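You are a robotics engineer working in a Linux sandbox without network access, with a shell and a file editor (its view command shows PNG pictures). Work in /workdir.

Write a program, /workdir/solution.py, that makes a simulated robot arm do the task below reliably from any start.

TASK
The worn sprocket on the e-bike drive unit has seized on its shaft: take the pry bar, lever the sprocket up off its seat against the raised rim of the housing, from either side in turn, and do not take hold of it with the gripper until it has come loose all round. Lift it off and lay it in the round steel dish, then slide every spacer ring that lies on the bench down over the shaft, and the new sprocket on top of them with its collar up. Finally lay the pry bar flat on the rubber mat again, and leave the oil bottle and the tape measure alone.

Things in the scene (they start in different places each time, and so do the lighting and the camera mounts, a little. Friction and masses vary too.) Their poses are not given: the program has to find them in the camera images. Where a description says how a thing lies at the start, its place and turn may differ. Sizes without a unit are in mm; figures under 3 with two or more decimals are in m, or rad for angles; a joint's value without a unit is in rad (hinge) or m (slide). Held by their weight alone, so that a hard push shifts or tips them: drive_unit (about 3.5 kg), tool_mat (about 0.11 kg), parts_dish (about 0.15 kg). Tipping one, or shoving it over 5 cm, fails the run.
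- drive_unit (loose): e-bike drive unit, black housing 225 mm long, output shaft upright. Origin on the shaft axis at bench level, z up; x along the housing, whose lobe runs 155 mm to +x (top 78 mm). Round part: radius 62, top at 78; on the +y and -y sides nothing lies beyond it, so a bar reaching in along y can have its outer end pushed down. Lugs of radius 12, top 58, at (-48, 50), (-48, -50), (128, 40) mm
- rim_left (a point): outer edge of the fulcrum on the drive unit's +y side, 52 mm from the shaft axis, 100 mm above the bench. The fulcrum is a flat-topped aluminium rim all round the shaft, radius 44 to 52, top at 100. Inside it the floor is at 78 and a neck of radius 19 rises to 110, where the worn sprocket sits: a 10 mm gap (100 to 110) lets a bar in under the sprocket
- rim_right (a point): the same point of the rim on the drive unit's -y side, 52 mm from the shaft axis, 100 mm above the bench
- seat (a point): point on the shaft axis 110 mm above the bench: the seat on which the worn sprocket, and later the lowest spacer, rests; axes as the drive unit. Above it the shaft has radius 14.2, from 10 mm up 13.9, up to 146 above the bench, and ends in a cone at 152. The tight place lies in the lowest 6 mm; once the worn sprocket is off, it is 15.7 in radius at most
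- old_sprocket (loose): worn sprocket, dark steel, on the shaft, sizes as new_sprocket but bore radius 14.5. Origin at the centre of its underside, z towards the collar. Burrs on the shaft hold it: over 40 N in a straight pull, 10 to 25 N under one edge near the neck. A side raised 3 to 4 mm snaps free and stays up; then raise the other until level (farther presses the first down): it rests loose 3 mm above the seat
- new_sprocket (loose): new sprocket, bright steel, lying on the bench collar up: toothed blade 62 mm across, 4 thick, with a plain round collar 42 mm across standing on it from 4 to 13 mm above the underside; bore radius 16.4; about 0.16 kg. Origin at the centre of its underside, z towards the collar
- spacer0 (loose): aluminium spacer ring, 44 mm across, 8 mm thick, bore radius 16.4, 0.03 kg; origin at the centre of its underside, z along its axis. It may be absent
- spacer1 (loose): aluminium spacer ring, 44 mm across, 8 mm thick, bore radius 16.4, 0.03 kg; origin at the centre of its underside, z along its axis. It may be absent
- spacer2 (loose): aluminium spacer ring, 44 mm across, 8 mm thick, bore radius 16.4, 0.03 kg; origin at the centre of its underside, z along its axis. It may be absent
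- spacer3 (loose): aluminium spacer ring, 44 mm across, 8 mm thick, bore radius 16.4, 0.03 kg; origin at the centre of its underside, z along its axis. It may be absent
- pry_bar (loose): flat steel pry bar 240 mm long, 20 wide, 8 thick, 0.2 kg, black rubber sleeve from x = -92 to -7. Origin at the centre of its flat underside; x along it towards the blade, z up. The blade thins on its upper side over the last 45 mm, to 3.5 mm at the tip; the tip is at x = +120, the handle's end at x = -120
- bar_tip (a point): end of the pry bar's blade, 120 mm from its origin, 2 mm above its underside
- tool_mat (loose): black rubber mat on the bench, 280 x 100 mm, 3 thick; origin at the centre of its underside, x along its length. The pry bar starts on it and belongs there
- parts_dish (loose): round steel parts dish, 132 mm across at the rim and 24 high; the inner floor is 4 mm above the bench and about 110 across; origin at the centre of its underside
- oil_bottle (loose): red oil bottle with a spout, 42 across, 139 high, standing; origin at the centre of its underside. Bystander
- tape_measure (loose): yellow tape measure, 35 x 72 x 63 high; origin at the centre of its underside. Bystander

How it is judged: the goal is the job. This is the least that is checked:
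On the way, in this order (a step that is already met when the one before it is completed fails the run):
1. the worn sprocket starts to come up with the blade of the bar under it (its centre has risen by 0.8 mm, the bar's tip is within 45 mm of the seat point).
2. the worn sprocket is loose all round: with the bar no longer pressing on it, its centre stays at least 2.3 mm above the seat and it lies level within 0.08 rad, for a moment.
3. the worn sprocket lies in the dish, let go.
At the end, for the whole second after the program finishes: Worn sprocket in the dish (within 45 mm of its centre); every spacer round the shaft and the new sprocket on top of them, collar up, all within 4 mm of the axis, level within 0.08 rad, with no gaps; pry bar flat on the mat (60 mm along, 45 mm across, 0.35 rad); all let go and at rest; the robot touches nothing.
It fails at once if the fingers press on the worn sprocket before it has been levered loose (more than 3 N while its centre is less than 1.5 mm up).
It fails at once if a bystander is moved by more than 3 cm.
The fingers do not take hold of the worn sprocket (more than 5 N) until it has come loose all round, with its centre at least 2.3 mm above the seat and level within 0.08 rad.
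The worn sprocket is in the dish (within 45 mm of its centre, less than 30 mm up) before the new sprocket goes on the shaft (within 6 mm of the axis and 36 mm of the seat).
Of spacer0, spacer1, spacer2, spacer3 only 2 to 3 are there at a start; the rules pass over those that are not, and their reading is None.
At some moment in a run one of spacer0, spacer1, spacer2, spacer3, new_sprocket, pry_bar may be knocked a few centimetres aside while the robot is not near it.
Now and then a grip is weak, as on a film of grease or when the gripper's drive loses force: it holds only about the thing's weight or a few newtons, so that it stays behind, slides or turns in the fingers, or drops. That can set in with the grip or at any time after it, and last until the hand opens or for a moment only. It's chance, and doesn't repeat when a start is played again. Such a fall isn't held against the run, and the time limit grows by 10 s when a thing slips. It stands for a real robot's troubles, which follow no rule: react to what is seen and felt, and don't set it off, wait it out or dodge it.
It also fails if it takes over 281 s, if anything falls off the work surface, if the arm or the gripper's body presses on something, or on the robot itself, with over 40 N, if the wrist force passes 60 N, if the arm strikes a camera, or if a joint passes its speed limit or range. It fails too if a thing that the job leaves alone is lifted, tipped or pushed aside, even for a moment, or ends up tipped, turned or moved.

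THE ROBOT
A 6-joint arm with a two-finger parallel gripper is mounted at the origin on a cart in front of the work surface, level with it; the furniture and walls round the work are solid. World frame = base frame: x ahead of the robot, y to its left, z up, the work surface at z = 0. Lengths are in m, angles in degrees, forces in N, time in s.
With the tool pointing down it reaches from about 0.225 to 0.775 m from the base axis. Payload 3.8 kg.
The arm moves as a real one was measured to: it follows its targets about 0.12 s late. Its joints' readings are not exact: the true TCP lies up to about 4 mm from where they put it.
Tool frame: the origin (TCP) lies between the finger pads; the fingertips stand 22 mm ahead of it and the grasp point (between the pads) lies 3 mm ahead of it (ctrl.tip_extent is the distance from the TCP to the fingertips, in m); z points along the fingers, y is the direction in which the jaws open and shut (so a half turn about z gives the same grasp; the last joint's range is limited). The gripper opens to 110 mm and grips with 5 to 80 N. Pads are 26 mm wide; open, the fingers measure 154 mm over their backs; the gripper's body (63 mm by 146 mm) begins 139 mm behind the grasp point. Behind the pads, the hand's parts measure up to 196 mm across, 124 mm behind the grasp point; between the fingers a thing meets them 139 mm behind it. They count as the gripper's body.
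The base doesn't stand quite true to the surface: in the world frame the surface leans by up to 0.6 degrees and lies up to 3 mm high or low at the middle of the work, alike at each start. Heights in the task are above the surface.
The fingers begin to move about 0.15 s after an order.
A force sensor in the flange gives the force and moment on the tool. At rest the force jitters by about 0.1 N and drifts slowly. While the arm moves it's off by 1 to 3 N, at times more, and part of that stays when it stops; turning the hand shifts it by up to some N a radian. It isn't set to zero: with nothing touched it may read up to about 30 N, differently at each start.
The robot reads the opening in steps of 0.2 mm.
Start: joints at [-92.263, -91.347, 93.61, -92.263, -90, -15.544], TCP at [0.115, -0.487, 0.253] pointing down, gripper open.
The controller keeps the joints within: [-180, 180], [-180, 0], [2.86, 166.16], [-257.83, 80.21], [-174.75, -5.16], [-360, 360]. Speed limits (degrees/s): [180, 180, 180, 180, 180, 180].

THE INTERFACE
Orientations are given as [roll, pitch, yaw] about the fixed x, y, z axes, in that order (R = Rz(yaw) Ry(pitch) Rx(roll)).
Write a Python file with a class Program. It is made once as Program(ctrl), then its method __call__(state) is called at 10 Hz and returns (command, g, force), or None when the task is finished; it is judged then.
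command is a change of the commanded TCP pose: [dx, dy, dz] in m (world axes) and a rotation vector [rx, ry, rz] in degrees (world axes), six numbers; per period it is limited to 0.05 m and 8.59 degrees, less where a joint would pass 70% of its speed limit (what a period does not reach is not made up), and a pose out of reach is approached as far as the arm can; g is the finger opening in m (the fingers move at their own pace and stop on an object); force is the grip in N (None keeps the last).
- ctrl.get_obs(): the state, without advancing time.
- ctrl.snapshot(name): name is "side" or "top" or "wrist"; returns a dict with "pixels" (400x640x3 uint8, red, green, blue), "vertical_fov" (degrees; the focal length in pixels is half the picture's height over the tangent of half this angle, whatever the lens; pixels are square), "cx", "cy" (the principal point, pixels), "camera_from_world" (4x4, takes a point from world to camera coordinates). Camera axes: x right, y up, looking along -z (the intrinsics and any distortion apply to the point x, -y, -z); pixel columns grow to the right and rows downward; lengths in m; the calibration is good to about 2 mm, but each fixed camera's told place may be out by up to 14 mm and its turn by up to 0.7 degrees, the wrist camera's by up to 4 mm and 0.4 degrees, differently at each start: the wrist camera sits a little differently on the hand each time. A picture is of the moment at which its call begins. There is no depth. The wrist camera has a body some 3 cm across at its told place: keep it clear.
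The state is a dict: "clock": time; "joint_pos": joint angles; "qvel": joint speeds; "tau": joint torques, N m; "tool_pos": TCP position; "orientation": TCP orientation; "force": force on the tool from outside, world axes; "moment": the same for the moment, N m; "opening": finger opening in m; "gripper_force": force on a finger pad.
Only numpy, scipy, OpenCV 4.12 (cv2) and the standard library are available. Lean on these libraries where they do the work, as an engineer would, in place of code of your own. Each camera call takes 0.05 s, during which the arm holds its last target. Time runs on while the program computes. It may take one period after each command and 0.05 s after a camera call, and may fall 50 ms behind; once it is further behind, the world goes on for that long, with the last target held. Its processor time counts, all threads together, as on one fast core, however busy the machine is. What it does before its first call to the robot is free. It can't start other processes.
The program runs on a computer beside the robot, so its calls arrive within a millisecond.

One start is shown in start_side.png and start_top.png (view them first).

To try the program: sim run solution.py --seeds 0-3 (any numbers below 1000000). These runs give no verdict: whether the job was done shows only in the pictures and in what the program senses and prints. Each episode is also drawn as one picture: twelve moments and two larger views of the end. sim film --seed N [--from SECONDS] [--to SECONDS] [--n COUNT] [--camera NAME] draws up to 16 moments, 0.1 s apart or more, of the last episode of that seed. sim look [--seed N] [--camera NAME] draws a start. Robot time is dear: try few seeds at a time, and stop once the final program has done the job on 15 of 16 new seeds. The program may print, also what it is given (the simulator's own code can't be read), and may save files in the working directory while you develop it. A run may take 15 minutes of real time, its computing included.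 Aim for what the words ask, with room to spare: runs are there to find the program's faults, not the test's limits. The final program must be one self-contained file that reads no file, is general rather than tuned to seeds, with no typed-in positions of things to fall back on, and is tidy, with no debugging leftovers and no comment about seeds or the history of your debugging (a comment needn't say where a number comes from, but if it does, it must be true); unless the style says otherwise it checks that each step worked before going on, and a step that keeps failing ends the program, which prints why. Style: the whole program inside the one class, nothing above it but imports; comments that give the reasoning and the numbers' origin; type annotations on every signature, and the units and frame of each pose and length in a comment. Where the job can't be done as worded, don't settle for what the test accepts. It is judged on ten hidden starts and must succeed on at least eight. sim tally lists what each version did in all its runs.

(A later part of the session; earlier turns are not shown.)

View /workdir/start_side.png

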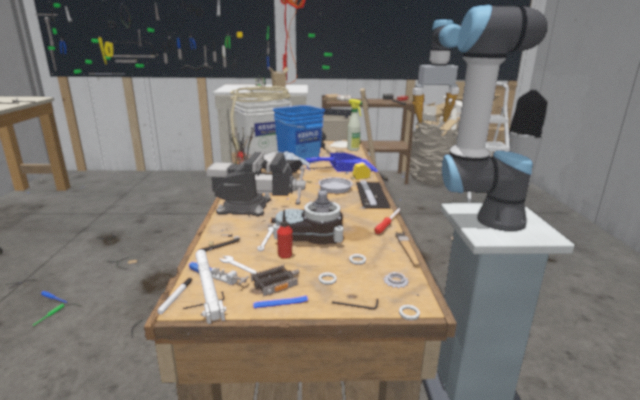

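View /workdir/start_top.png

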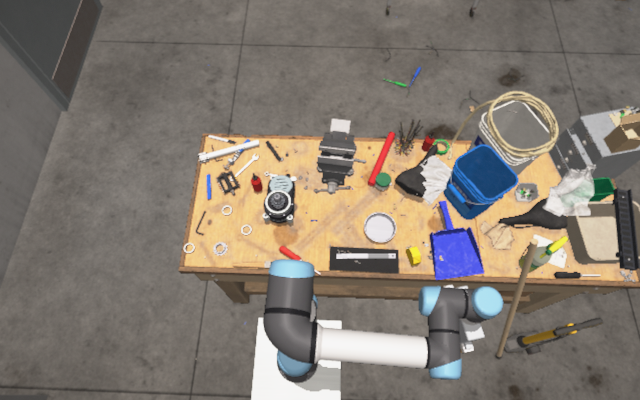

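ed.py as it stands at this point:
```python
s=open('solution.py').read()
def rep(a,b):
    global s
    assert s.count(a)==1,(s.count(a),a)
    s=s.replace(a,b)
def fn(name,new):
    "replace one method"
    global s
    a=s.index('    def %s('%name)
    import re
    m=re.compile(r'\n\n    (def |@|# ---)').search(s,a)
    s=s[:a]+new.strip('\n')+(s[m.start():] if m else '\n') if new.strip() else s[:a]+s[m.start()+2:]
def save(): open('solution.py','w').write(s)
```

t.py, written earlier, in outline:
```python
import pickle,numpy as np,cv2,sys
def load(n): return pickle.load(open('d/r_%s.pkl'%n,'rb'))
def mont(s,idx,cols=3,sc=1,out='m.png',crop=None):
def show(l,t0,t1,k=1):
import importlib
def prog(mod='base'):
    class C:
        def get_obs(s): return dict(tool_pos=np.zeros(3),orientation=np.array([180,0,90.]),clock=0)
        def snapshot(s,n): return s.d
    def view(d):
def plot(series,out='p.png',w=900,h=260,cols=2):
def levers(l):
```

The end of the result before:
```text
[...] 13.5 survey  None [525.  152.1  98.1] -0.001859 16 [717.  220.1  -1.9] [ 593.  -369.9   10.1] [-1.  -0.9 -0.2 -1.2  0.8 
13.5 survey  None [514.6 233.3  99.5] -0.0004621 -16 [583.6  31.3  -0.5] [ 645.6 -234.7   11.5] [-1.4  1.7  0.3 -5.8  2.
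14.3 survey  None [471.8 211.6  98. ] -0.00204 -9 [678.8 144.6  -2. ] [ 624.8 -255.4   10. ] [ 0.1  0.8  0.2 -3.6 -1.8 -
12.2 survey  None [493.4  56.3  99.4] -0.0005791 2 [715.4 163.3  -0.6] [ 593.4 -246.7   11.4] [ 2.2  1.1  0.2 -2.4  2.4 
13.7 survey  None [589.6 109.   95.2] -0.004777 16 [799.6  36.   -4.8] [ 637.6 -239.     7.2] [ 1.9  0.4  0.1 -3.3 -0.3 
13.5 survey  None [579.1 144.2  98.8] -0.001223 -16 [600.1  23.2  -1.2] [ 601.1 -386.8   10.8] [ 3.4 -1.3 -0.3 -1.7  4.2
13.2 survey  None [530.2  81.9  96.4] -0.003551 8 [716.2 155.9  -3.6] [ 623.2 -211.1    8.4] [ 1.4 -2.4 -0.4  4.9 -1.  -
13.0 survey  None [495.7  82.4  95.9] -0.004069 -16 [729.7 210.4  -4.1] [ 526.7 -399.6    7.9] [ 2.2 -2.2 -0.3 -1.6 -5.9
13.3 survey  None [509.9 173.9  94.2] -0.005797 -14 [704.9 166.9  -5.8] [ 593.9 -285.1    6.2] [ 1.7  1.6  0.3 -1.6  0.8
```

```bash
cd /workdir && ls L | head -70 | tr '\n' ' '; cat sp.py sp2.py; python3 -c "
import cv2,glob
print(cv2.imread(sorted(glob.glob('L/*'))[0]).shape)"
```

View /workdir/m.png

```text
100.png 101.png 102.png 103.png 104.png 105.png 106.png 107.png 108.png 109.png 110.png 111.png 112.png 113.png 114.png 115.png 116.png 117.png 118.png 119.png 120.png 121.png 122.png 123.png 124.png 125.png 126.png 127.png 128.png 129.png 130.png 131.png 132.png 133.png 134.png 135.png 136.png 137.png 138.png 139.png 140.png 141.png 142.png 143.png 144.png 145.png 146.png 147.png 148.png 149.png 150.png 151.png 152.png 153.png 154.png 155.png 156.png 157.png 158.png 159.png from t import *
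from scipy.optimize import minimize
import time
l,s=load('b'); p,view=prog()
fix=s[-1]['fix']
def V(i):
    v=view(s[i]); p.eye_fix=fix; v['log']=np.log(v['rgb'].mean(2)+5); return v
axis=np.array([.525,.15208,.0981])
v=V(2); c=axis+[0,0,.014]
a=np.radians(np.arange(0,360,.25)); r=np.arange(.018,.036,.00005)
pts=c+r[:,None,None]*np.stack([np.cos(a),np.sin(a),0*a],1)[None]
im=p.sample(v,pts,'rgb'); im=(np.clip((im-40)*2.5,0,255)).astype(np.uint8)
for rr in range(20,36,2): cv2.putText(im,'-%d'%rr,(0,int((rr-18)*20)+4),0,.4,(0,255,0))
rows=[im]
for k in (0,1):
  rows.append(np.hstack([cv2.resize(p.plan(V(10+3*j+k),c,(.045,.045),.0005,'rgb',16)[0].astype(np.uint8),(240,240)) for j in (0,3,4,6,9,11)]))
cv2.imwrite('m.png',np.vstack(rows)[...,::-1])
from t import *
from scipy.optimize import minimize, least_squares
from scipy.spatial.transform import Rotation
import time
l,s=load('b'); p,view=prog()
fix=s[-1]['fix']
def V(i):
    v=view(s[i]); p.eye_fix=fix; v['shade']=np.log(v['rgb'].mean(2)+5); return v
axis=np.array([.525,.15208,.0981])
def rimxy(v):
    px=p.ring_line(v,axis,.044,.052,.003); q=p.unproject(v,px,axis[2])
    return np.r_[least_squares(lambda x:(np.linalg.norm(q-x,axis=1)-.048)/.0003,axis[:2],loss='soft_l1',x_scale=.001).x,axis[2]]
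# outline
corn=np.array([.0265,.0312,.0312,.0265,.0265])*np.exp(1j*np.radians([-6.7,-1.5,1.5,6.7,360/14-6.7]))
E=[];N=[]
for a,b,n in zip(corn,corn[1:],(4,1,4,4)):
    for k in range(n): E.append(a+(b-a)*(k+.5)/n); N.append(-1j*(b-a)/abs(b-a))
turn=np.exp(2j*np.pi*np.arange(14)/14)[:,None]
E=(turn*E).ravel(); N=(turn*N).ravel()
def pts(x,e):
    e=e*np.exp(1j*x[5]/30)
    return Rotation.from_rotvec([x[3]/30,x[4]/30,0]).apply(np.c_[e.real,e.imag,np.full(len(e),.004)])+np.array([x[0],x[1],x[2]+10])/1000
def fit(views,axes):
    eyes=[np.linalg.inv(v['told'])[:3,3]-a for v,a in zip(views,axes)]
    def masks(x):
        q=pts(x,E); M=[]
        for e in eyes:
            at=lambda z:np.linalg.norm((q+(q-e)*((z-q[:,2])/(q[:,2]-e[2]))[:,None])[:,:2],axis=1)
            M.append((at(-.022)>.0205)&(at(-.022)<.043)&(np.min([at(z) for z in (.03,.04,.05)],0)>.016)&(at(.025)>.022))
        return M
    def cost(x,M,d):
        q=np.stack([pts(x,E-N*d),pts(x,E+N*d)]); c=0
        for v,a,m in zip(views,axes,M):
            g=p.sample(v,q[:,m]+a,'shade'); c-=np.tanh((g[0]-g[1])/.5).mean()
        return c/len(views)+.01*(x[0]**2+x[1]**2)
    starts=[np.array([0,0,z,0,0,ph]) for z in (0,3,6) for ph in np.arange(0,13.4,1)]
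    x=min(starts,key=lambda x:cost(x,masks(x),.001))
    for d in (.001,.0006):
        M=masks(x); r=minimize(cost,x,(M,d),method='BFGS',options=dict(eps=.1,maxiter=25)); x=r.x
    return x,r.fun,[m.sum() for m in M]
ux,uy=p.heading(16),p.heading(106)
for idx in [(2,4,3)]+[(10+3*j,11+3*j) for j in range(12)]+[(10+3*j,) for j in (0,3,6,11)]+[(11+3*j,) for j in (0,3,6,11)]:
    t=time.time(); vs=[V(i) for i in idx]; ax=[rimxy(v) for v in vs]; x,f,n=fit(vs,ax); w=np.r_[x[3:5]/30,0]
    print(idx,'xy',x[:2],'z %.2f'%x[2],'tilt about ux %.3f uy %.3f'%(w@ux,w@uy),'ph %.1f'%x[5],'%.2f'%f,n,(ax[0]-axis)[:2]*1000,'%.2fs'%(time.time()-t))
levers(l)
(400, 640, 3)
```

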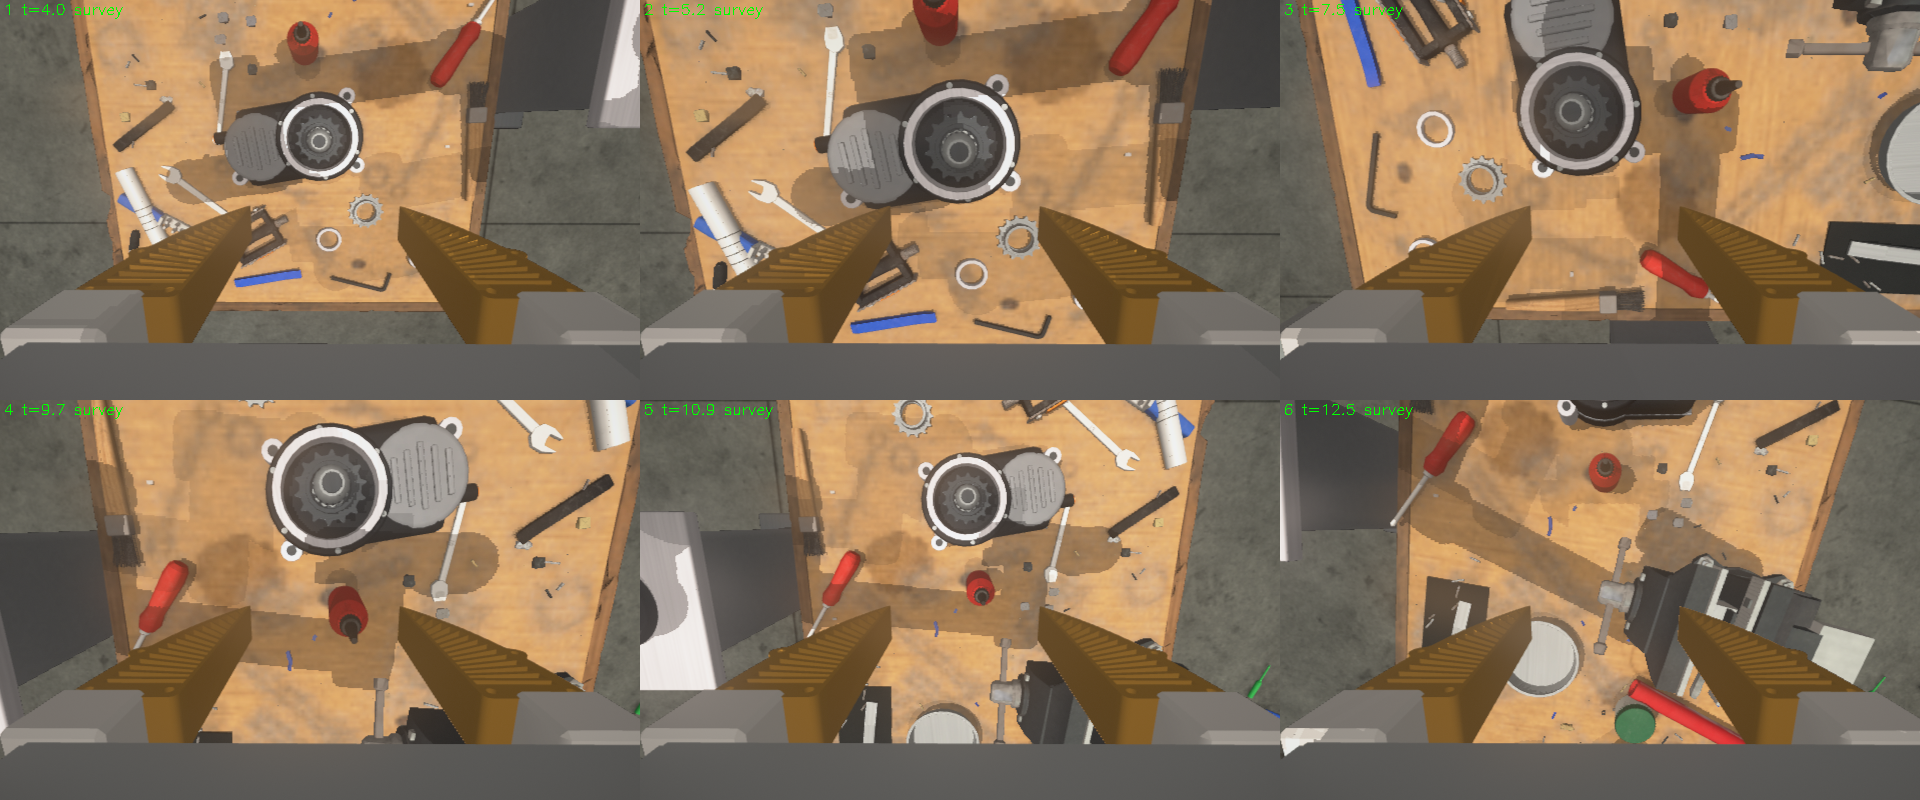

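```bash
cd /workdir && python3 -c "
import cv2,numpy as np
ims=[]
for n in range(100,160):
    im=cv2.imread('L/%d.png'%n)[135:275,180:380].copy(); cv2.putText(im,str(n),(2,12),0,.45,(0,255,0)); ims.append(im)
cv2.imwrite('m.png',np.vstack([np.hstack(ims[i:i+10]) for i in range(0,60,10)]))"
```

View /workdir/m.png

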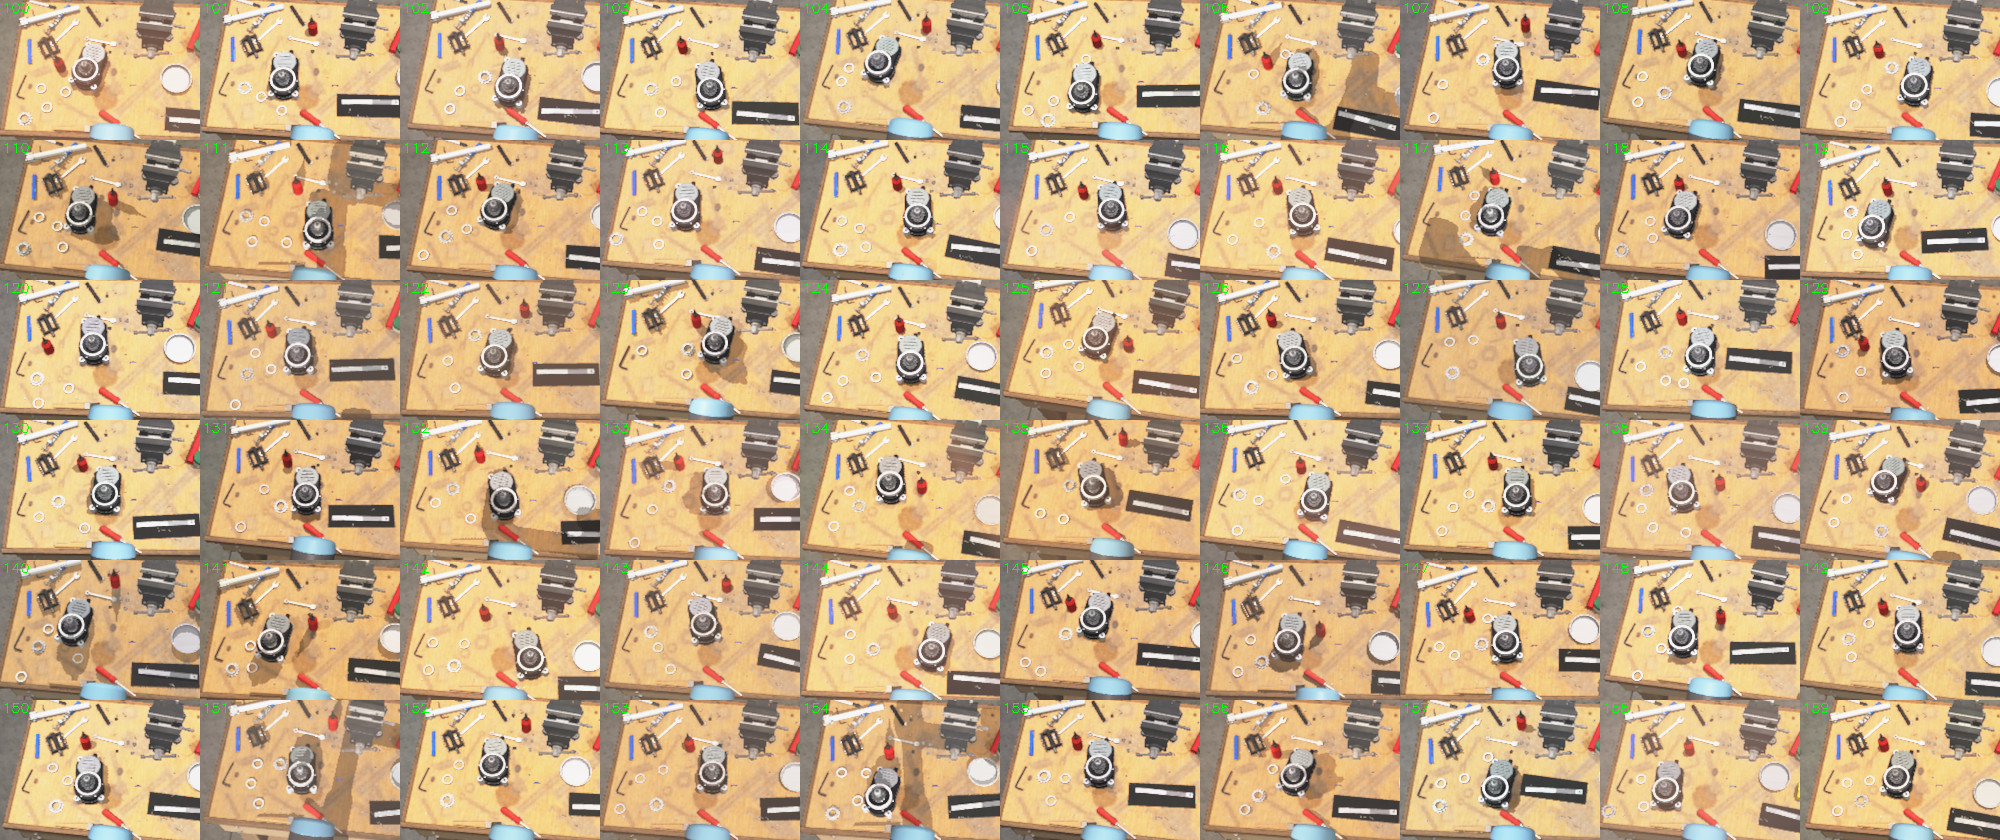

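```bash
cd /workdir && cat > e1.py <<'E'
from ed import *
fn('lever_yaw','''
    def lever_yaw(self, square: float, view: View | None) -> float:
        """The hand yaw, near the one square to the unit's side, at which bar and fingers pass the oil
        bottle and, if a view from above their way is given, whatever else lies or reaches there."""
        things = np.empty((0, 3))
        if view is not None:
            things = self.clutter(view, self.at(self.axis + 0.19 * self.heading(square), self.bench + 0.06), 0.0)

        def bottle_room(yaw: float) -> float:
            """Room (m) between the bottle and all that the bar and the fingers sweep."""
            return min(self.room(self.bottle[None], self.axis + middle * self.heading(yaw), yaw, half, 0.021)
                       for middle, half in ((0.15, (0.13, 0.01)), (0.19, (0.055, 0.032))))

        def merit(yaw: float) -> float:
            """Room (m), up to 15 mm, at the bottle and for the low handle and fingers, less a charge for turning."""
            out = self.heading(yaw)
            room = min(self.room(things, self.axis + 0.22 * out, yaw, (0.045, 0.01)),
                       self.room(things, self.axis + 0.185 * out, yaw, (0.035, 0.028)), 0.015)
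            return room + min(bottle_room(yaw), 0.015) - 0.0004 * abs(yaw - square)

        # Turned by 36 degrees towards the lobe, the bar still clears its top by 8 mm.
        yaws = [yaw for yaw in square + np.arange(-36, 37, 3) if bottle_room(yaw) > 0.007]
        if not yaws:
            raise self.GiveUp("the oil bottle stands in the way of the bar")
        return float(max(yaws, key=merit))
''')
save()
E
python3 e1.py
cat > short.py <<'E'

_S=Program
class Program(_S):
    def loosen(s):
        s.strokes=list(s.plan); print('plan',[s.wrap(y-s.unit_yaw-q) for (y,a),q in zip(s.plan,(270,90))],(s.bottle-s.axis)@s.level_axes(s.unit_yaw).T)
        yield from s.attempt("levering", s.lever_sides, 5)
        print((yield from s.gauge_sprocket((0.0, 0.003))))
        raise s.GiveUp('short')
E
cat solution.py harness.py short.py > dev.py; sim run dev.py --seeds 134,125,120,100 2>&1 | tail -80
```

```text
seed 134: ran (68.13 s, 0.38 s of it while the program computed)
  peaks (forces smoothed over 0.04 s; joint_speed as a share of its limit): {'wrist_N': 11.43, 'joint_speed': 0.64}
  printed:
    log d/r_19679.pkl
    plan [-30.0, 0.0] [ 0.0009 -0.1287]
    (np.float64(0.0028888539407581825), np.float64(0.0015049443008216578), np.float64(0.4266117985044511))
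    Stopped: short
seed 125: ran (68.52 s, 0.57 s of it while the program computed)
  peaks (forces smoothed over 0.04 s; joint_speed as a share of its limit): {'wrist_N': 18.62, 'joint_speed': 0.56}
  printed:
    log d/r_09032.pkl
    plan [-12.0, 0.0] [ 0.0372 -0.1283]
    (np.float64(0.0029307929718996348), np.float64(0.002968737836498885), np.float64(0.7081516111606038))
    Stopped: short
seed 120: ran (92.82 s, 1.27 s of it while the program computed)
  peaks (forces smoothed over 0.04 s; joint_speed as a share of its limit): {'wrist_N': 13.44, 'joint_speed': 0.63}
  printed:
    log d/r_03472.pkl
    plan [0.0, 15.0] [0.0196 0.19  ]
    24 s, levering: it slipped in the fingers
    39 s, levering: the bar has moved in the fingers
    (np.float64(0.0030243260679570076), np.float64(0.004853137088345368), np.float64(0.6127678967818735))
    Stopped: short
seed 100: ran (67.92 s, 0.57 s of it while the program computed)
  peaks (forces smoothed over 0.04 s; joint_speed as a share of its limit): {'wrist_N': 23.92, 'joint_speed': 0.66}
  printed:
    log d/r_12287.pkl
    plan [0.0, 27.0] [0.0047 0.1251]
    (np.float64(0.002973344784091893), np.float64(0.0031212357970711547), np.float64(0.5426660905020559))
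    Stopped: short
seed 100 drawn, picture: /workdir/pics/film_29_100.png
seed 120 drawn, picture: /workdir/pics/film_29_120.png
seed 125 drawn, picture: /workdir/pics/film_29_125.png
seed 134 drawn, picture: /workdir/pics/film_29_134.png
4 run
```

```bash
cd /workdir && cat d/r_03472.txt | cut -c1-150; cat > pk.py <<'E'
from t import *
for n in sys.argv[1:]:
    l,s=load(n); F=np.array([x['force'] for x in l]); d=np.linalg.norm(F[3:]-F[:-3],axis=1); print(n); last=-9
    for i in np.flatnonzero(d>7):
        if i-last>8: k=i+np.argmax(d[i:i+8]); print('  %.1f'%l[k+3]['clock'],l[k+3]['tag'],(F[k+3]-F[k]).round(1),l[k+3]['cmd'].round(3)); last=i
E
python3 pk.py 19679 09032 03472 12287; python3 -c "
from t import *
l,s=load('03472'); show(l,20.5,25); show(l,34,39.5)
S=[]
for n in '19679 09032 03472 12287'.split(): S+=lev2(load(n)[0])
plot(S)"
```

View /workdir/pics/film_29_100.png

View /workdir/p.png

```text
0.0 find_mat (0.9426 [ 466. -324.    0.] 90)
12.2 lever_yaw 275
12.2 lever_yaw 110
13.6 place_in_dish ([ 610.6 -226.4    8.7] 225)
13.6 survey  None [591.6 130.6  96.7] -0.003303 5 [594.6 321.6  -3.3] [ 625.6 -226.4    8.7] [-0.1  0.7  0.2  3.6  0.1  0. ]
14.9 find_mat (0.9355 [ 469.6 -303.4   -3.3] 90)
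17.1 locate_bar  ([ 478.3 -306.6    9.8] 87.9 -1.277)
21.7 probe  [ 477.5 -328.7   26.4]
22.4 close (0.02) None 0.01672
22.4 find_hole [325000 331000]
23.0 find_hole [325000 332000]
27.5 probe  [ 469.6 -325.5   29.2]
29.0 set_down  None
30.2 find_mat (0.9363 [ 469.6 -303.4   -3.3] 90)
32.4 locate_bar  ([ 469.4 -303.6    9.9] 89.97 -0.4879)
37.4 probe  [ 469.5 -325.7   26. ]
38.1 close (0.02) None 0.01406
38.1 find_hole [325000 331000]
38.7 find_hole [325000 337000]
41.4 find_mat (0.9358 [ 469.6 -303.4   -3.3] 90)
43.6 locate_bar  ([ 469.2 -304.8   10.2] 89.96 -0.2449)
48.6 probe  [ 469.3 -326.9   25.8]
49.3 close (0.02) None 0.01254
49.3 find_hole [325000 331000]
49.9 find_hole [325000 333000]
52.4 find_hole [325000 333000]
54.6 touch_rim  0.1249
57.4 probe  [605.5 -30.  126.7]
64.7 find_hole [325000 333000]
64.7 lever (275) None
68.2 find_hole [325000 333000]
70.3 touch_rim  0.1249
73.2 probe  [536.4 281.8 126.6]
79.6 find_hole [325000 332000]
79.6 lever (110) None
86.0 probe  [ 469.6 -325.4   26.2]
87.5 set_down  None
90.9 gauge_sprocket  (0.003024 0.004853 0.6128)
19679
  21.8 loosen/lever_sides/pick_bar/probe [-1.9  2.4  8.7] [  0.42   -0.316   0.026 262.641   0.   ]
  61.2 loosen/lever_sides/set_down/probe [-3.2  4.1 12.2] [  0.418  -0.307   0.026 268.      0.   ]
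09032
  23.0 loosen/lever_sides/pick_bar/probe [-2.7  2.2 11.4] [  0.456  -0.188   0.025 268.074   0.   ]
  62.0 loosen/lever_sides/set_down/probe [-7.4  4.6 17.5] [  0.468  -0.182   0.026 273.      0.   ]
03472
  21.7 loosen/lever_sides/pick_bar/probe [-2.2  1.9  7.4] [  0.477  -0.329   0.026 267.903   0.   ]
  27.5 loosen/set_down/probe [-2.1  1.6  7.9] [  0.47   -0.325   0.029 270.      0.   ]
  86.0 loosen/lever_sides/set_down/probe [-4.1  4.2 13.1] [  0.47   -0.325   0.026 270.      0.   ]
12287
  22.3 loosen/lever_sides/pick_bar/probe [-1.6  1.5  7.3] [  0.444  -0.318   0.026 267.74    0.   ]
  60.7 loosen/lever_sides/set_down/probe [-7.   7.3 20.7] [  0.407  -0.335   0.026 267.      0.   ]
20.6 r_sides/pick_bar/probe [ 477.5 -328.6   34.3] e [ 0.  -0.   0.9] p0.0 [0. 0. 0.] [0. 0. 0.] o40.1 g0
20.7 r_sides/pick_bar/probe [ 477.4 -328.6   33.5] e [-0.   0.   0.9] p0.0 [0.2 0.4 0.3] [-0.    0.01  0.  ] o40.1 g0
20.8 r_sides/pick_bar/probe [ 477.4 -328.6   32.7] e [-0.  -0.   0.8] p0.0 [ 0.5  0.1 -0.1] [-0.01  0.01  0.02] o40.1 g0
20.9 r_sides/pick_bar/probe [ 477.4 -328.6   31.9] e [-0.  -0.   0.9] p0.0 [ 0.6 -0.1  0.2] [ 0.01 -0.01 -0.  ] o40.1 g0
21.0 r_sides/pick_bar/probe [ 477.5 -328.6   31.1] e [-0.   0.   0.9] p0.0 [ 0.1 -0.  -0.2] [-0.  0. -0.] o40.1 g0
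21.1 r_sides/pick_bar/probe [ 477.5 -328.6   30.3] e [0.  0.  0.9] p0.0 [ 0.6 -0.2  0.3] [-0.    0.02  0.01] o40.1 g0
21.2 r_sides/pick_bar/probe [ 477.5 -328.6   29.5] e [-0.   0.   0.8] p0.0 [0.4 0.1 0.2] [-0.    0.01  0.01] o40.1 g0
21.3 r_sides/pick_bar/probe [ 477.5 -328.7   28.7] e [-0.  -0.   0.9] p0.0 [ 0.   0.4 -0. ] [-0.    0.01 -0.01] o40.1 g0
21.4 r_sides/pick_bar/probe [ 477.5 -328.6   27.9] e [-0.  -0.   0.9] p0.0 [-0.   0.1 -0.1] [-0.01  0.01 -0.  ] o40.1 g0
21.5 r_sides/pick_bar/probe [ 477.5 -328.6   27.1] e [-0.  -0.   0.9] p0.0 [-0.2  0.6  0.2] [ 0.    0.01 -0.  ] o40.1 g0
21.6 r_sides/pick_bar/probe [ 477.5 -328.7   26.4] e [ 0.  -0.1  1. ] p0.0 [-1.2  1.4  4.7] [ 0.32  0.32 -0.01] o40.1 g2
21.7 r_sides/pick_bar/probe [ 477.6 -328.7   26.3] e [ 0.1 -0.1 -0.2] p0.0 [-2.3  2.   7.3] [0.6  0.62 0.  ] o40.1 g4
21.8 er_sides/pick_bar/move [ 477.5 -328.7   26.5] e [ 0.  -0.  -0.1] p0.0 [-1.3  1.   3.4] [ 0.35  0.37 -0.  ] o40.1 g2
21.9 er_sides/pick_bar/move [ 477.5 -328.7   26.8] e [-0.  -0.  -0.2] p0.0 [-0.9  0.8  1.3] [ 0.19  0.2  -0.01] o40.1 g1
22.0 es/pick_bar/close/wait [ 477.5 -328.7   26.9] e [-0. -0. -0.] p0.0 [-0.3  0.3  0.4] [ 0.09  0.08 -0.01] o40.1 g0
22.1 es/pick_bar/close/wait [ 477.5 -328.7   26.9] e [-0. -0. -0.] p0.0 [-0.1  0.1  0.3] [ 0.   -0.01  0.01] o31.0 g0
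22.2 es/pick_bar/close/wait [ 477.5 -328.7   26.9] e [-0. -0.  0.] p0.0 [-0.3  0.   0.1] [-0.   -0.04  0.02] o16.7 g60
22.3 es/pick_bar/close/wait [ 477.5 -328.7   27. ] e [ 0. -0.  0.] p0.0 [-0.1  0.1  0.2] [-0.01 -0.04  0.02] o16.7 g60
22.4 es/pick_bar/close/wait [ 477.5 -328.7   27. ] e [ 0. -0.  0.] p0.0 [-0.2 -0.1  0.1] [-0.02 -0.05  0.01] o16.7 g60
22.5 er_sides/pick_bar/move [ 477.4 -328.6   27.2] e [-0.1  0.1 -1.9] p0.0 [-0.5  0.  -2.4] [-0.05 -0.02 -0.02] o16.7 g60
22.6 er_sides/pick_bar/move [ 477.3 -328.5   29.3] e [-0.2  0.2 -5.2] p0.0 [-0.5  0.4 -2.8] [-0.04  0.01 -0.01] o16.7 g60
22.7 er_sides/pick_bar/move [ 477.4 -328.6   33.8] e [-0.2  0.1 -6. ] p0.0 [-0.1  0.4 -2.7] [-0.05 -0.01 -0.01] o16.7 g60
22.8 er_sides/pick_bar/move [ 477.5 -328.6   38.5] e [-0.1  0.  -3.5] p0.0 [ 0.1 -0.3 -2.2] [-0.05 -0.    0.  ] o16.7 g60
22.9 des/pick_bar/move/wait [ 477.5 -328.6   41. ] e [-0.   0.  -0.9] p0.0 [ 0.2 -0.1 -2.7] [-0.04 -0.01 -0.01] o16.7 g60
23.0 des/pick_bar/move/wait [ 477.4 -328.6   41.6] e [-0.1  0.  -0.3] p0.0 [-0.3 -0.  -2.5] [-0.05  0.   -0.01] o16.7 g60
23.2 lever/travel/rise/move [ 477.3 -328.5   42.5] e [-0.2  0.2 -4. ] p0.0 [-0.5  0.6 -3.4] [-0.03  0.01  0.  ] o16.7 g60
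23.3 lever/travel/rise/move [ 477.2 -328.4   47.2] e [ -0.3   0.3 -12.2] p0.0 [-0.1 -0.  -3.8] [-0.03  0.01 -0.01] o16.7 g60
23.4 lever/travel/rise/move [ 477.2 -328.5   59.1] e [ -0.3   0.2 -20.2] p0.0 [ 0.2  1.1 -4. ] [-0.03  0.01 -0.  ] o16.7 g60
23.5 lever/travel/rise/move [ 477.4 -328.6   77.7] e [ -0.1   0.1 -25.9] p0.0 [-0.6  0.3 -3.8] [-0.04 -0.    0.  ] o16.7 g60
23.6 lever/travel/rise/move [ 477.6 -328.8  101. ] e [  0.1  -0.1 -28.5] p0.0 [-0.5  0.1 -3.2] [-0.01  0.01 -0.01] o14.6 g62
23.7 lever/travel/rise/move [ 477.7 -328.9  126.2] e [  0.2  -0.2 -27.8] p0.0 [-0.5 -1.3 -2.4] [-0.15 -0.02 -0.01] o11.6 g60
23.8 el/rise/move/step/wait [ 478.  -329.2  147.1] e [ 0.5 -0.6 -6.9] p0.0 [-0.   0.1  0.9] [-0.05 -0.03  0.  ] o9.1 g60
23.9 el/rise/move/step/wait [ 477.7 -328.9  152.8] e [ 0.2 -0.2 -1.1] p0.0 [-0.2  0.7 -1.5] [-0.04  0.02 -0.01] o9.3 g60
24.0 _down/travel/rise/move [ 477.4 -328.6  154.2] e [-0.1  0.1 -3.4] p0.0 [-0.5 -0.1 -3.5] [-0.03  0.01  0.  ] o9.1 g60
24.1 _down/travel/rise/move [ 477.4 -328.5  157.9] e [-0.2  0.2 -8.9] p0.0 [-0.2  0.3 -3.5] [-0.04  0.02 -0.01] o9.1 g60
24.2 _down/travel/rise/move [ 477.4 -328.6  166.2] e [ -0.2   0.1 -12.2] p0.0 [-0.4 -0.6 -2.8] [-0.04  0.01  0.  ] o9.1 g60
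24.3 _down/travel/rise/move [ 477.5 -328.7  176.6] e [ -0.    0.  -11.1] p0.0 [-0.1  0.4 -2.5] [-0.06  0.   -0.01] o9.1 g60
24.4 _down/travel/rise/move [ 477.5 -328.8  185.5] e [ 0.  -0.1 -5.8] p0.0 [-0.3 -0.4 -1.2] [-0.04 -0.01 -0.02] o9.1 g60
24.5 n/set_down/travel/move [ 477.2 -328.6  189.9] e [ 1.6 -0.8 -1.4] p0.0 [ 0.4 -0.4 -2.3] [-0.05 -0.05 -0.01] o9.1 g60
24.6 n/set_down/travel/move [ 475.3 -327.8  190.9] e [ 3.7 -1.6 -0.4] p0.0 [ 0.1  1.  -2.6] [-0.07 -0.07 -0.01] o9.1 g60
24.7 n/set_down/travel/move [ 472.2 -326.4  191. ] e [ 2.6 -1.  -0.3] p0.0 [-0.2  0.3 -2.7] [-0.02  0.04  0.  ] o9.1 g60
24.8 _down/travel/move/wait [ 470.2 -325.6  191.1] e [ 0.6 -0.2 -0.2] p0.0 [-0.   0.  -2.3] [-0.02  0.06 -0.01] o9.1 g60
24.9 loosen/set_down/move [ 469.7 -325.4  190.5] e [ 0.1 -0.   3. ] p0.0 [ 0.1  0.1 -1.1] [-0.05  0.01 -0.  ] o9.1 g60
25.0 loosen/set_down/move [ 469.7 -325.5  186.4] e [ 0.1 -0.1 10. ] p0.0 [-0.   0.6 -1.8] [-0.05 -0.01 -0.01] o9.1 g60
34.1 er_sides/pick_bar/move [ 469.7 -325.9  157.1] e [ 0.3 -0.3 23.2] p0.0 [0. 0. 0.] [0. 0. 0.] o40.1 g0
34.2 er_sides/pick_bar/move [ 469.7 -325.9  136.1] e [ 0.3 -0.3 24.2] p0.0 [-0.2 -1.1 -1.1] [0.01 0.   0.  ] o40.1 g0
34.3 er_sides/pick_bar/move [ 469.6 -325.8  114.9] e [ 0.1 -0.2 21.5] p0.0 [-1.7 -1.8 -1. ] [ 0.01  0.01 -0.01] o40.1 g0
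34.4 er_sides/pick_bar/move [ 469.4 -325.6   96.5] e [-0.  -0.1 15.6] p0.0 [-1.  -0.5 -1.6] [ 0.01  0.02 -0.01] o40.1 g0
34.5 er_sides/pick_bar/move [ 469.3 -325.4   83.8] e [-0.2  0.1  7.3] p0.0 [-1.6 -1.6 -2. ] [ 0.01  0.02 -0.  ] o40.1 g0
34.6 er_sides/pick_bar/move [ 469.3 -325.5   77.5] e [-0.1  0.1  4.6] p0.0 [-1.2 -1.4 -1.4] [-0.01  0.   -0.  ] o40.1 g0
34.7 er_sides/pick_bar/move [ 469.5 -325.7   72.4] e [ 0.1 -0.1  9. ] p0.0 [-1.  -1.5  0.3] [0.   0.01 0.  ] o40.1 g0
34.8 er_sides/pick_bar/move [ 469.5 -325.7   63.8] e [ 0.1 -0.2 12.2] p0.0 [-1.1 -1.5 -0.8] [ 0.01  0.02 -0.  ] o40.1 g0
34.9 er_sides/pick_bar/move [ 469.4 -325.7   53.2] e [ 0.  -0.1 11. ] p0.0 [-1.2 -0.7 -0.8] [ 0.01  0.02 -0.  ] o40.1 g0
35.0 er_sides/pick_bar/move [ 469.3 -325.5   44.2] e [-0.1  0.1  5.7] p0.0 [-0.6 -1.  -0.9] [ 0.01  0.02 -0.  ] o40.1 g0
35.1 des/pick_bar/move/wait [ 469.3 -325.5   39.7] e [-0.1  0.1  1.2] p0.0 [-1.7 -1.2 -1.3] [ 0.02  0.02 -0.01] o40.1 g0
35.2 des/pick_bar/move/wait [ 469.3 -325.6   38.6] e [-0.1  0.   0.1] p0.0 [-1.  -0.9 -0. ] [-0.    0.01  0.01] o40.1 g0
35.3 des/pick_bar/move/wait [ 469.4 -325.6   38.5] e [-0. -0.  0.] p0.0 [-1.2 -0.6 -0.2] [-0.    0.01 -0.01] o40.1 g0
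35.4 ck_bar/probe/feel/wait [ 469.4 -325.6   38.5] e [-0. -0. -0.] p0.0 [-1.  -0.7  0.1] [-0.    0.01  0.01] o40.1 g0
35.5 ck_bar/probe/feel/wait [ 469.4 -325.6   38.5] e [-0. -0. -0.] p0.0 [-1.  -0.5 -0.1] [ 0.01  0.02 -0.  ] o40.1 g0
35.6 ck_bar/probe/feel/wait [ 469.4 -325.6   38.5] e [-0.  0. -0.] p0.0 [-0.8 -0.8  0.1] [ 0.01  0.02 -0.01] o40.1 g0
35.7 r_sides/pick_bar/probe [ 469.4 -325.6   38.4] e [ 0.  -0.1  0.7] p0.0 [-1.  -0.7 -0.1] [ 0.01  0.01 -0.  ] o40.1 g0
35.8 r_sides/pick_bar/probe [ 469.4 -325.6   37.8] e [-0.  -0.   0.9] p0.0 [-1.2 -1.  -0.2] [ 0.02  0.02 -0.01] o40.1 g0
35.9 r_sides/pick_bar/probe [ 469.4 -325.6   37. ] e [-0.   0.   0.9] p0.0 [-0.9 -1.  -0.3] [ 0.    0.01 -0.01] o40.1 g0
36.0 r_sides/pick_bar/probe [ 469.4 -325.6   36.2] e [-0.   0.   0.9] p0.0 [-1.1 -1.2 -0.8] [ 0.01  0.02 -0.  ] o40.1 g0
36.1 r_sides/pick_bar/probe [ 469.4 -325.6   35.4] e [-0.  -0.   0.9] p0.0 [-0.6 -0.8 -1. ] [0.02 0.01 0.01] o40.1 g0
36.2 r_sides/pick_bar/probe [ 469.4 -325.6   34.6] e [-0.   0.   0.8] p0.0 [-0.9 -0.8 -0.6] [ 0.01  0.01 -0.01] o40.1 g0
36.3 r_sides/pick_bar/probe [ 469.4 -325.6   33.8] e [-0.  -0.   0.9] p0.0 [-1.  -1.5 -0.5] [-0.    0.01  0.02] o40.1 g0
36.4 r_sides/pick_bar/probe [ 469.4 -325.6   33. ] e [-0.  -0.   0.9] p0.0 [-0.9 -1.8 -0.3] [0.01 0.01 0.01] o40.1 g0
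36.5 r_sides/pick_bar/probe [ 469.4 -325.6   32.2] e [-0.  -0.   0.9] p0.0 [-1.  -1.4 -0.4] [ 0.01  0.01 -0.  ] o40.1 g0
36.6 r_sides/pick_bar/probe [ 469.4 -325.6   31.4] e [-0.  -0.   0.8] p0.0 [-0.9 -1.3 -0.3] [ 0.01  0.01 -0.  ] o40.1 g0
36.7 r_sides/pick_bar/probe [ 469.4 -325.6   30.6] e [-0.  -0.   0.9] p0.0 [-1.2 -1.3  0.1] [-0.    0.01 -0.01] o40.1 g0
36.8 r_sides/pick_bar/probe [ 469.4 -325.6   29.8] e [-0.  -0.   0.9] p0.0 [-1.  -1.1 -0.1] [0.   0.01 0.01] o40.1 g0
36.9 r_sides/pick_bar/probe [ 469.4 -325.6   29. ] e [-0.  -0.   0.9] p0.0 [-1.3 -1.   0.1] [-0.    0.01  0.01] o40.1 g0
37.0 r_sides/pick_bar/probe [ 469.4 -325.6   28.2] e [-0.  -0.   0.9] p0.0 [-0.9 -1.  -0.1] [ 0.01  0.01 -0.  ] o40.1 g0
37.1 r_sides/pick_bar/probe [ 469.4 -325.6   27.4] e [-0.   0.   0.8] p0.0 [-0.6 -0.7 -0. ] [0.01 0.02 0.01] o40.1 g0
37.2 r_sides/pick_bar/probe [ 469.4 -325.6   26.6] e [-0.  -0.   0.9] p0.0 [-0.7 -1.   0.9] [0.04 0.04 0.  ] o40.1 g1
37.3 r_sides/pick_bar/probe [ 469.5 -325.7   26. ] e [ 0.1 -0.1  1.1] p0.0 [-1.4 -0.2  3.6] [0.23 0.2  0.  ] o40.1 g2
37.4 r_sides/pick_bar/probe [ 469.6 -325.8   25.7] e [ 0.1 -0.2 -0.3] p0.0 [-2.2 -0.1  5. ] [0.32 0.31 0.01] o40.1 g3
37.5 er_sides/pick_bar/move [ 469.5 -325.7   26.1] e [ 0.1 -0.1 -0.1] p0.0 [-2.  -0.5  2.8] [0.27 0.26 0.  ] o40.1 g2
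37.6 er_sides/pick_bar/move [ 469.5 -325.7   26.4] e [-0.  -0.  -0.1] p0.0 [-1.9 -0.6  1.7] [ 0.22  0.21 -0.  ] o40.1 g1
37.7 es/pick_bar/close/wait [ 469.5 -325.7   26.5] e [ 0. -0.  0.] p0.0 [-1.7 -0.6  0.6] [0.19 0.16 0.01] o40.1 g1
37.8 es/pick_bar/close/wait [ 469.5 -325.8   26.6] e [ 0.  -0.1  0.1] p0.0 [-1.1 -0.8  0.6] [ 0.01 -0.    0.  ] o31.0 g1
37.9 es/pick_bar/close/wait [ 469.5 -325.8   26.6] e [ 0.  -0.1  0.1] p0.0 [-1.2 -1.   0.3] [0.01 0.01 0.  ] o12.5 g60
38.0 es/pick_bar/close/wait [ 469.6 -325.8   26.6] e [ 0.1 -0.1  0.1] p0.0 [-1.2 -0.7  0.6] [0.02 0.01 0.  ] o12.3 g60
38.1 es/pick_bar/close/wait [ 469.6 -325.8   26.6] e [ 0.1 -0.1  0.1] p0.0 [-1.1 -0.8  0.3] [ 0.01 -0.01  0.01] o14.1 g42
38.2 er_sides/pick_bar/move [ 469.4 -325.7   26.8] e [-0.1  0.  -1.9] p0.0 [-0.7 -1.3 -2.4] [-0.06 -0.07 -0.03] o14.8 g39
38.3 er_sides/pick_bar/move [ 469.3 -325.5   28.8] e [-0.2  0.2 -5.1] p0.0 [-1.  -0.8 -3.1] [-0.   -0.01 -0.01] o14.6 g39
38.4 er_sides/pick_bar/move [ 469.4 -325.6   33.3] e [-0.1  0.1 -6. ] p0.0 [-0.4 -1.5 -3.1] [-0.    0.01 -0.  ] o14.6 g39
38.5 er_sides/pick_bar/move [ 469.4 -325.6   38. ] e [-0.1  0.1 -3.5] p0.0 [-1.4 -1.4 -2.3] [ 0.02  0.   -0.  ] o14.4 g39
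38.6 des/pick_bar/move/wait [ 469.5 -325.7   40.6] e [-0.   0.  -0.9] p0.0 [-1.1 -1.2 -2.4] [ 0.01  0.   -0.01] o14.4 g39
38.7 des/pick_bar/move/wait [ 469.4 -325.6   41.2] e [-0.1  0.1 -0.3] p0.0 [-0.8 -0.9 -2.8] [-0.01 -0.03 -0.01] o14.4 g39
38.9 loosen/release/wait [ 469.4 -325.6   41.3] e [-0.1  0.1 -0.2] p0.0 [-1.  -0.9 -3. ] [-0.03 -0.03 -0.01] o14.4 g39
39.0 loosen/release/wait [ 469.4 -325.6   41.3] e [-0.1  0.1 -0.2] p0.0 [-0.9 -0.7 -0.9] [0.02 0.   0.01] o23.2 g0
39.1 loosen/release/wait [ 469.5 -325.7   41.4] e [-0.  0. -0.] p0.0 [-0.9 -1.2 -1.1] [ 0.01 -0.    0.  ] o31.4 g0
39.2 loosen/release/wait [ 469.5 -325.7   41.4] e [-0.  0. -0.] p0.0 [-0.8 -0.8 -1.1] [0.01 0.   0.  ] o32.3 g0
39.3 loosen/release/wait [ 469.5 -325.7   41.5] e [-0.  0. -0.] p0.0 [-0.9 -0.9 -1. ] [0.01 0.   0.01] o32.5 g0
39.4 osen/release/rise/move [ 469.4 -325.6   42.1] e [-0.1  0.1 -3.8] p0.0 [-0.8 -0.2 -1.7] [0.03 0.01 0.  ] o32.5 g0
39.5 osen/release/rise/move [ 469.3 -325.5   46.9] e [ -0.2   0.2 -12. ] p0.0 [-1.2  0.4 -2. ] [ 0.03  0.03 -0.  ] o32.5 g0
```

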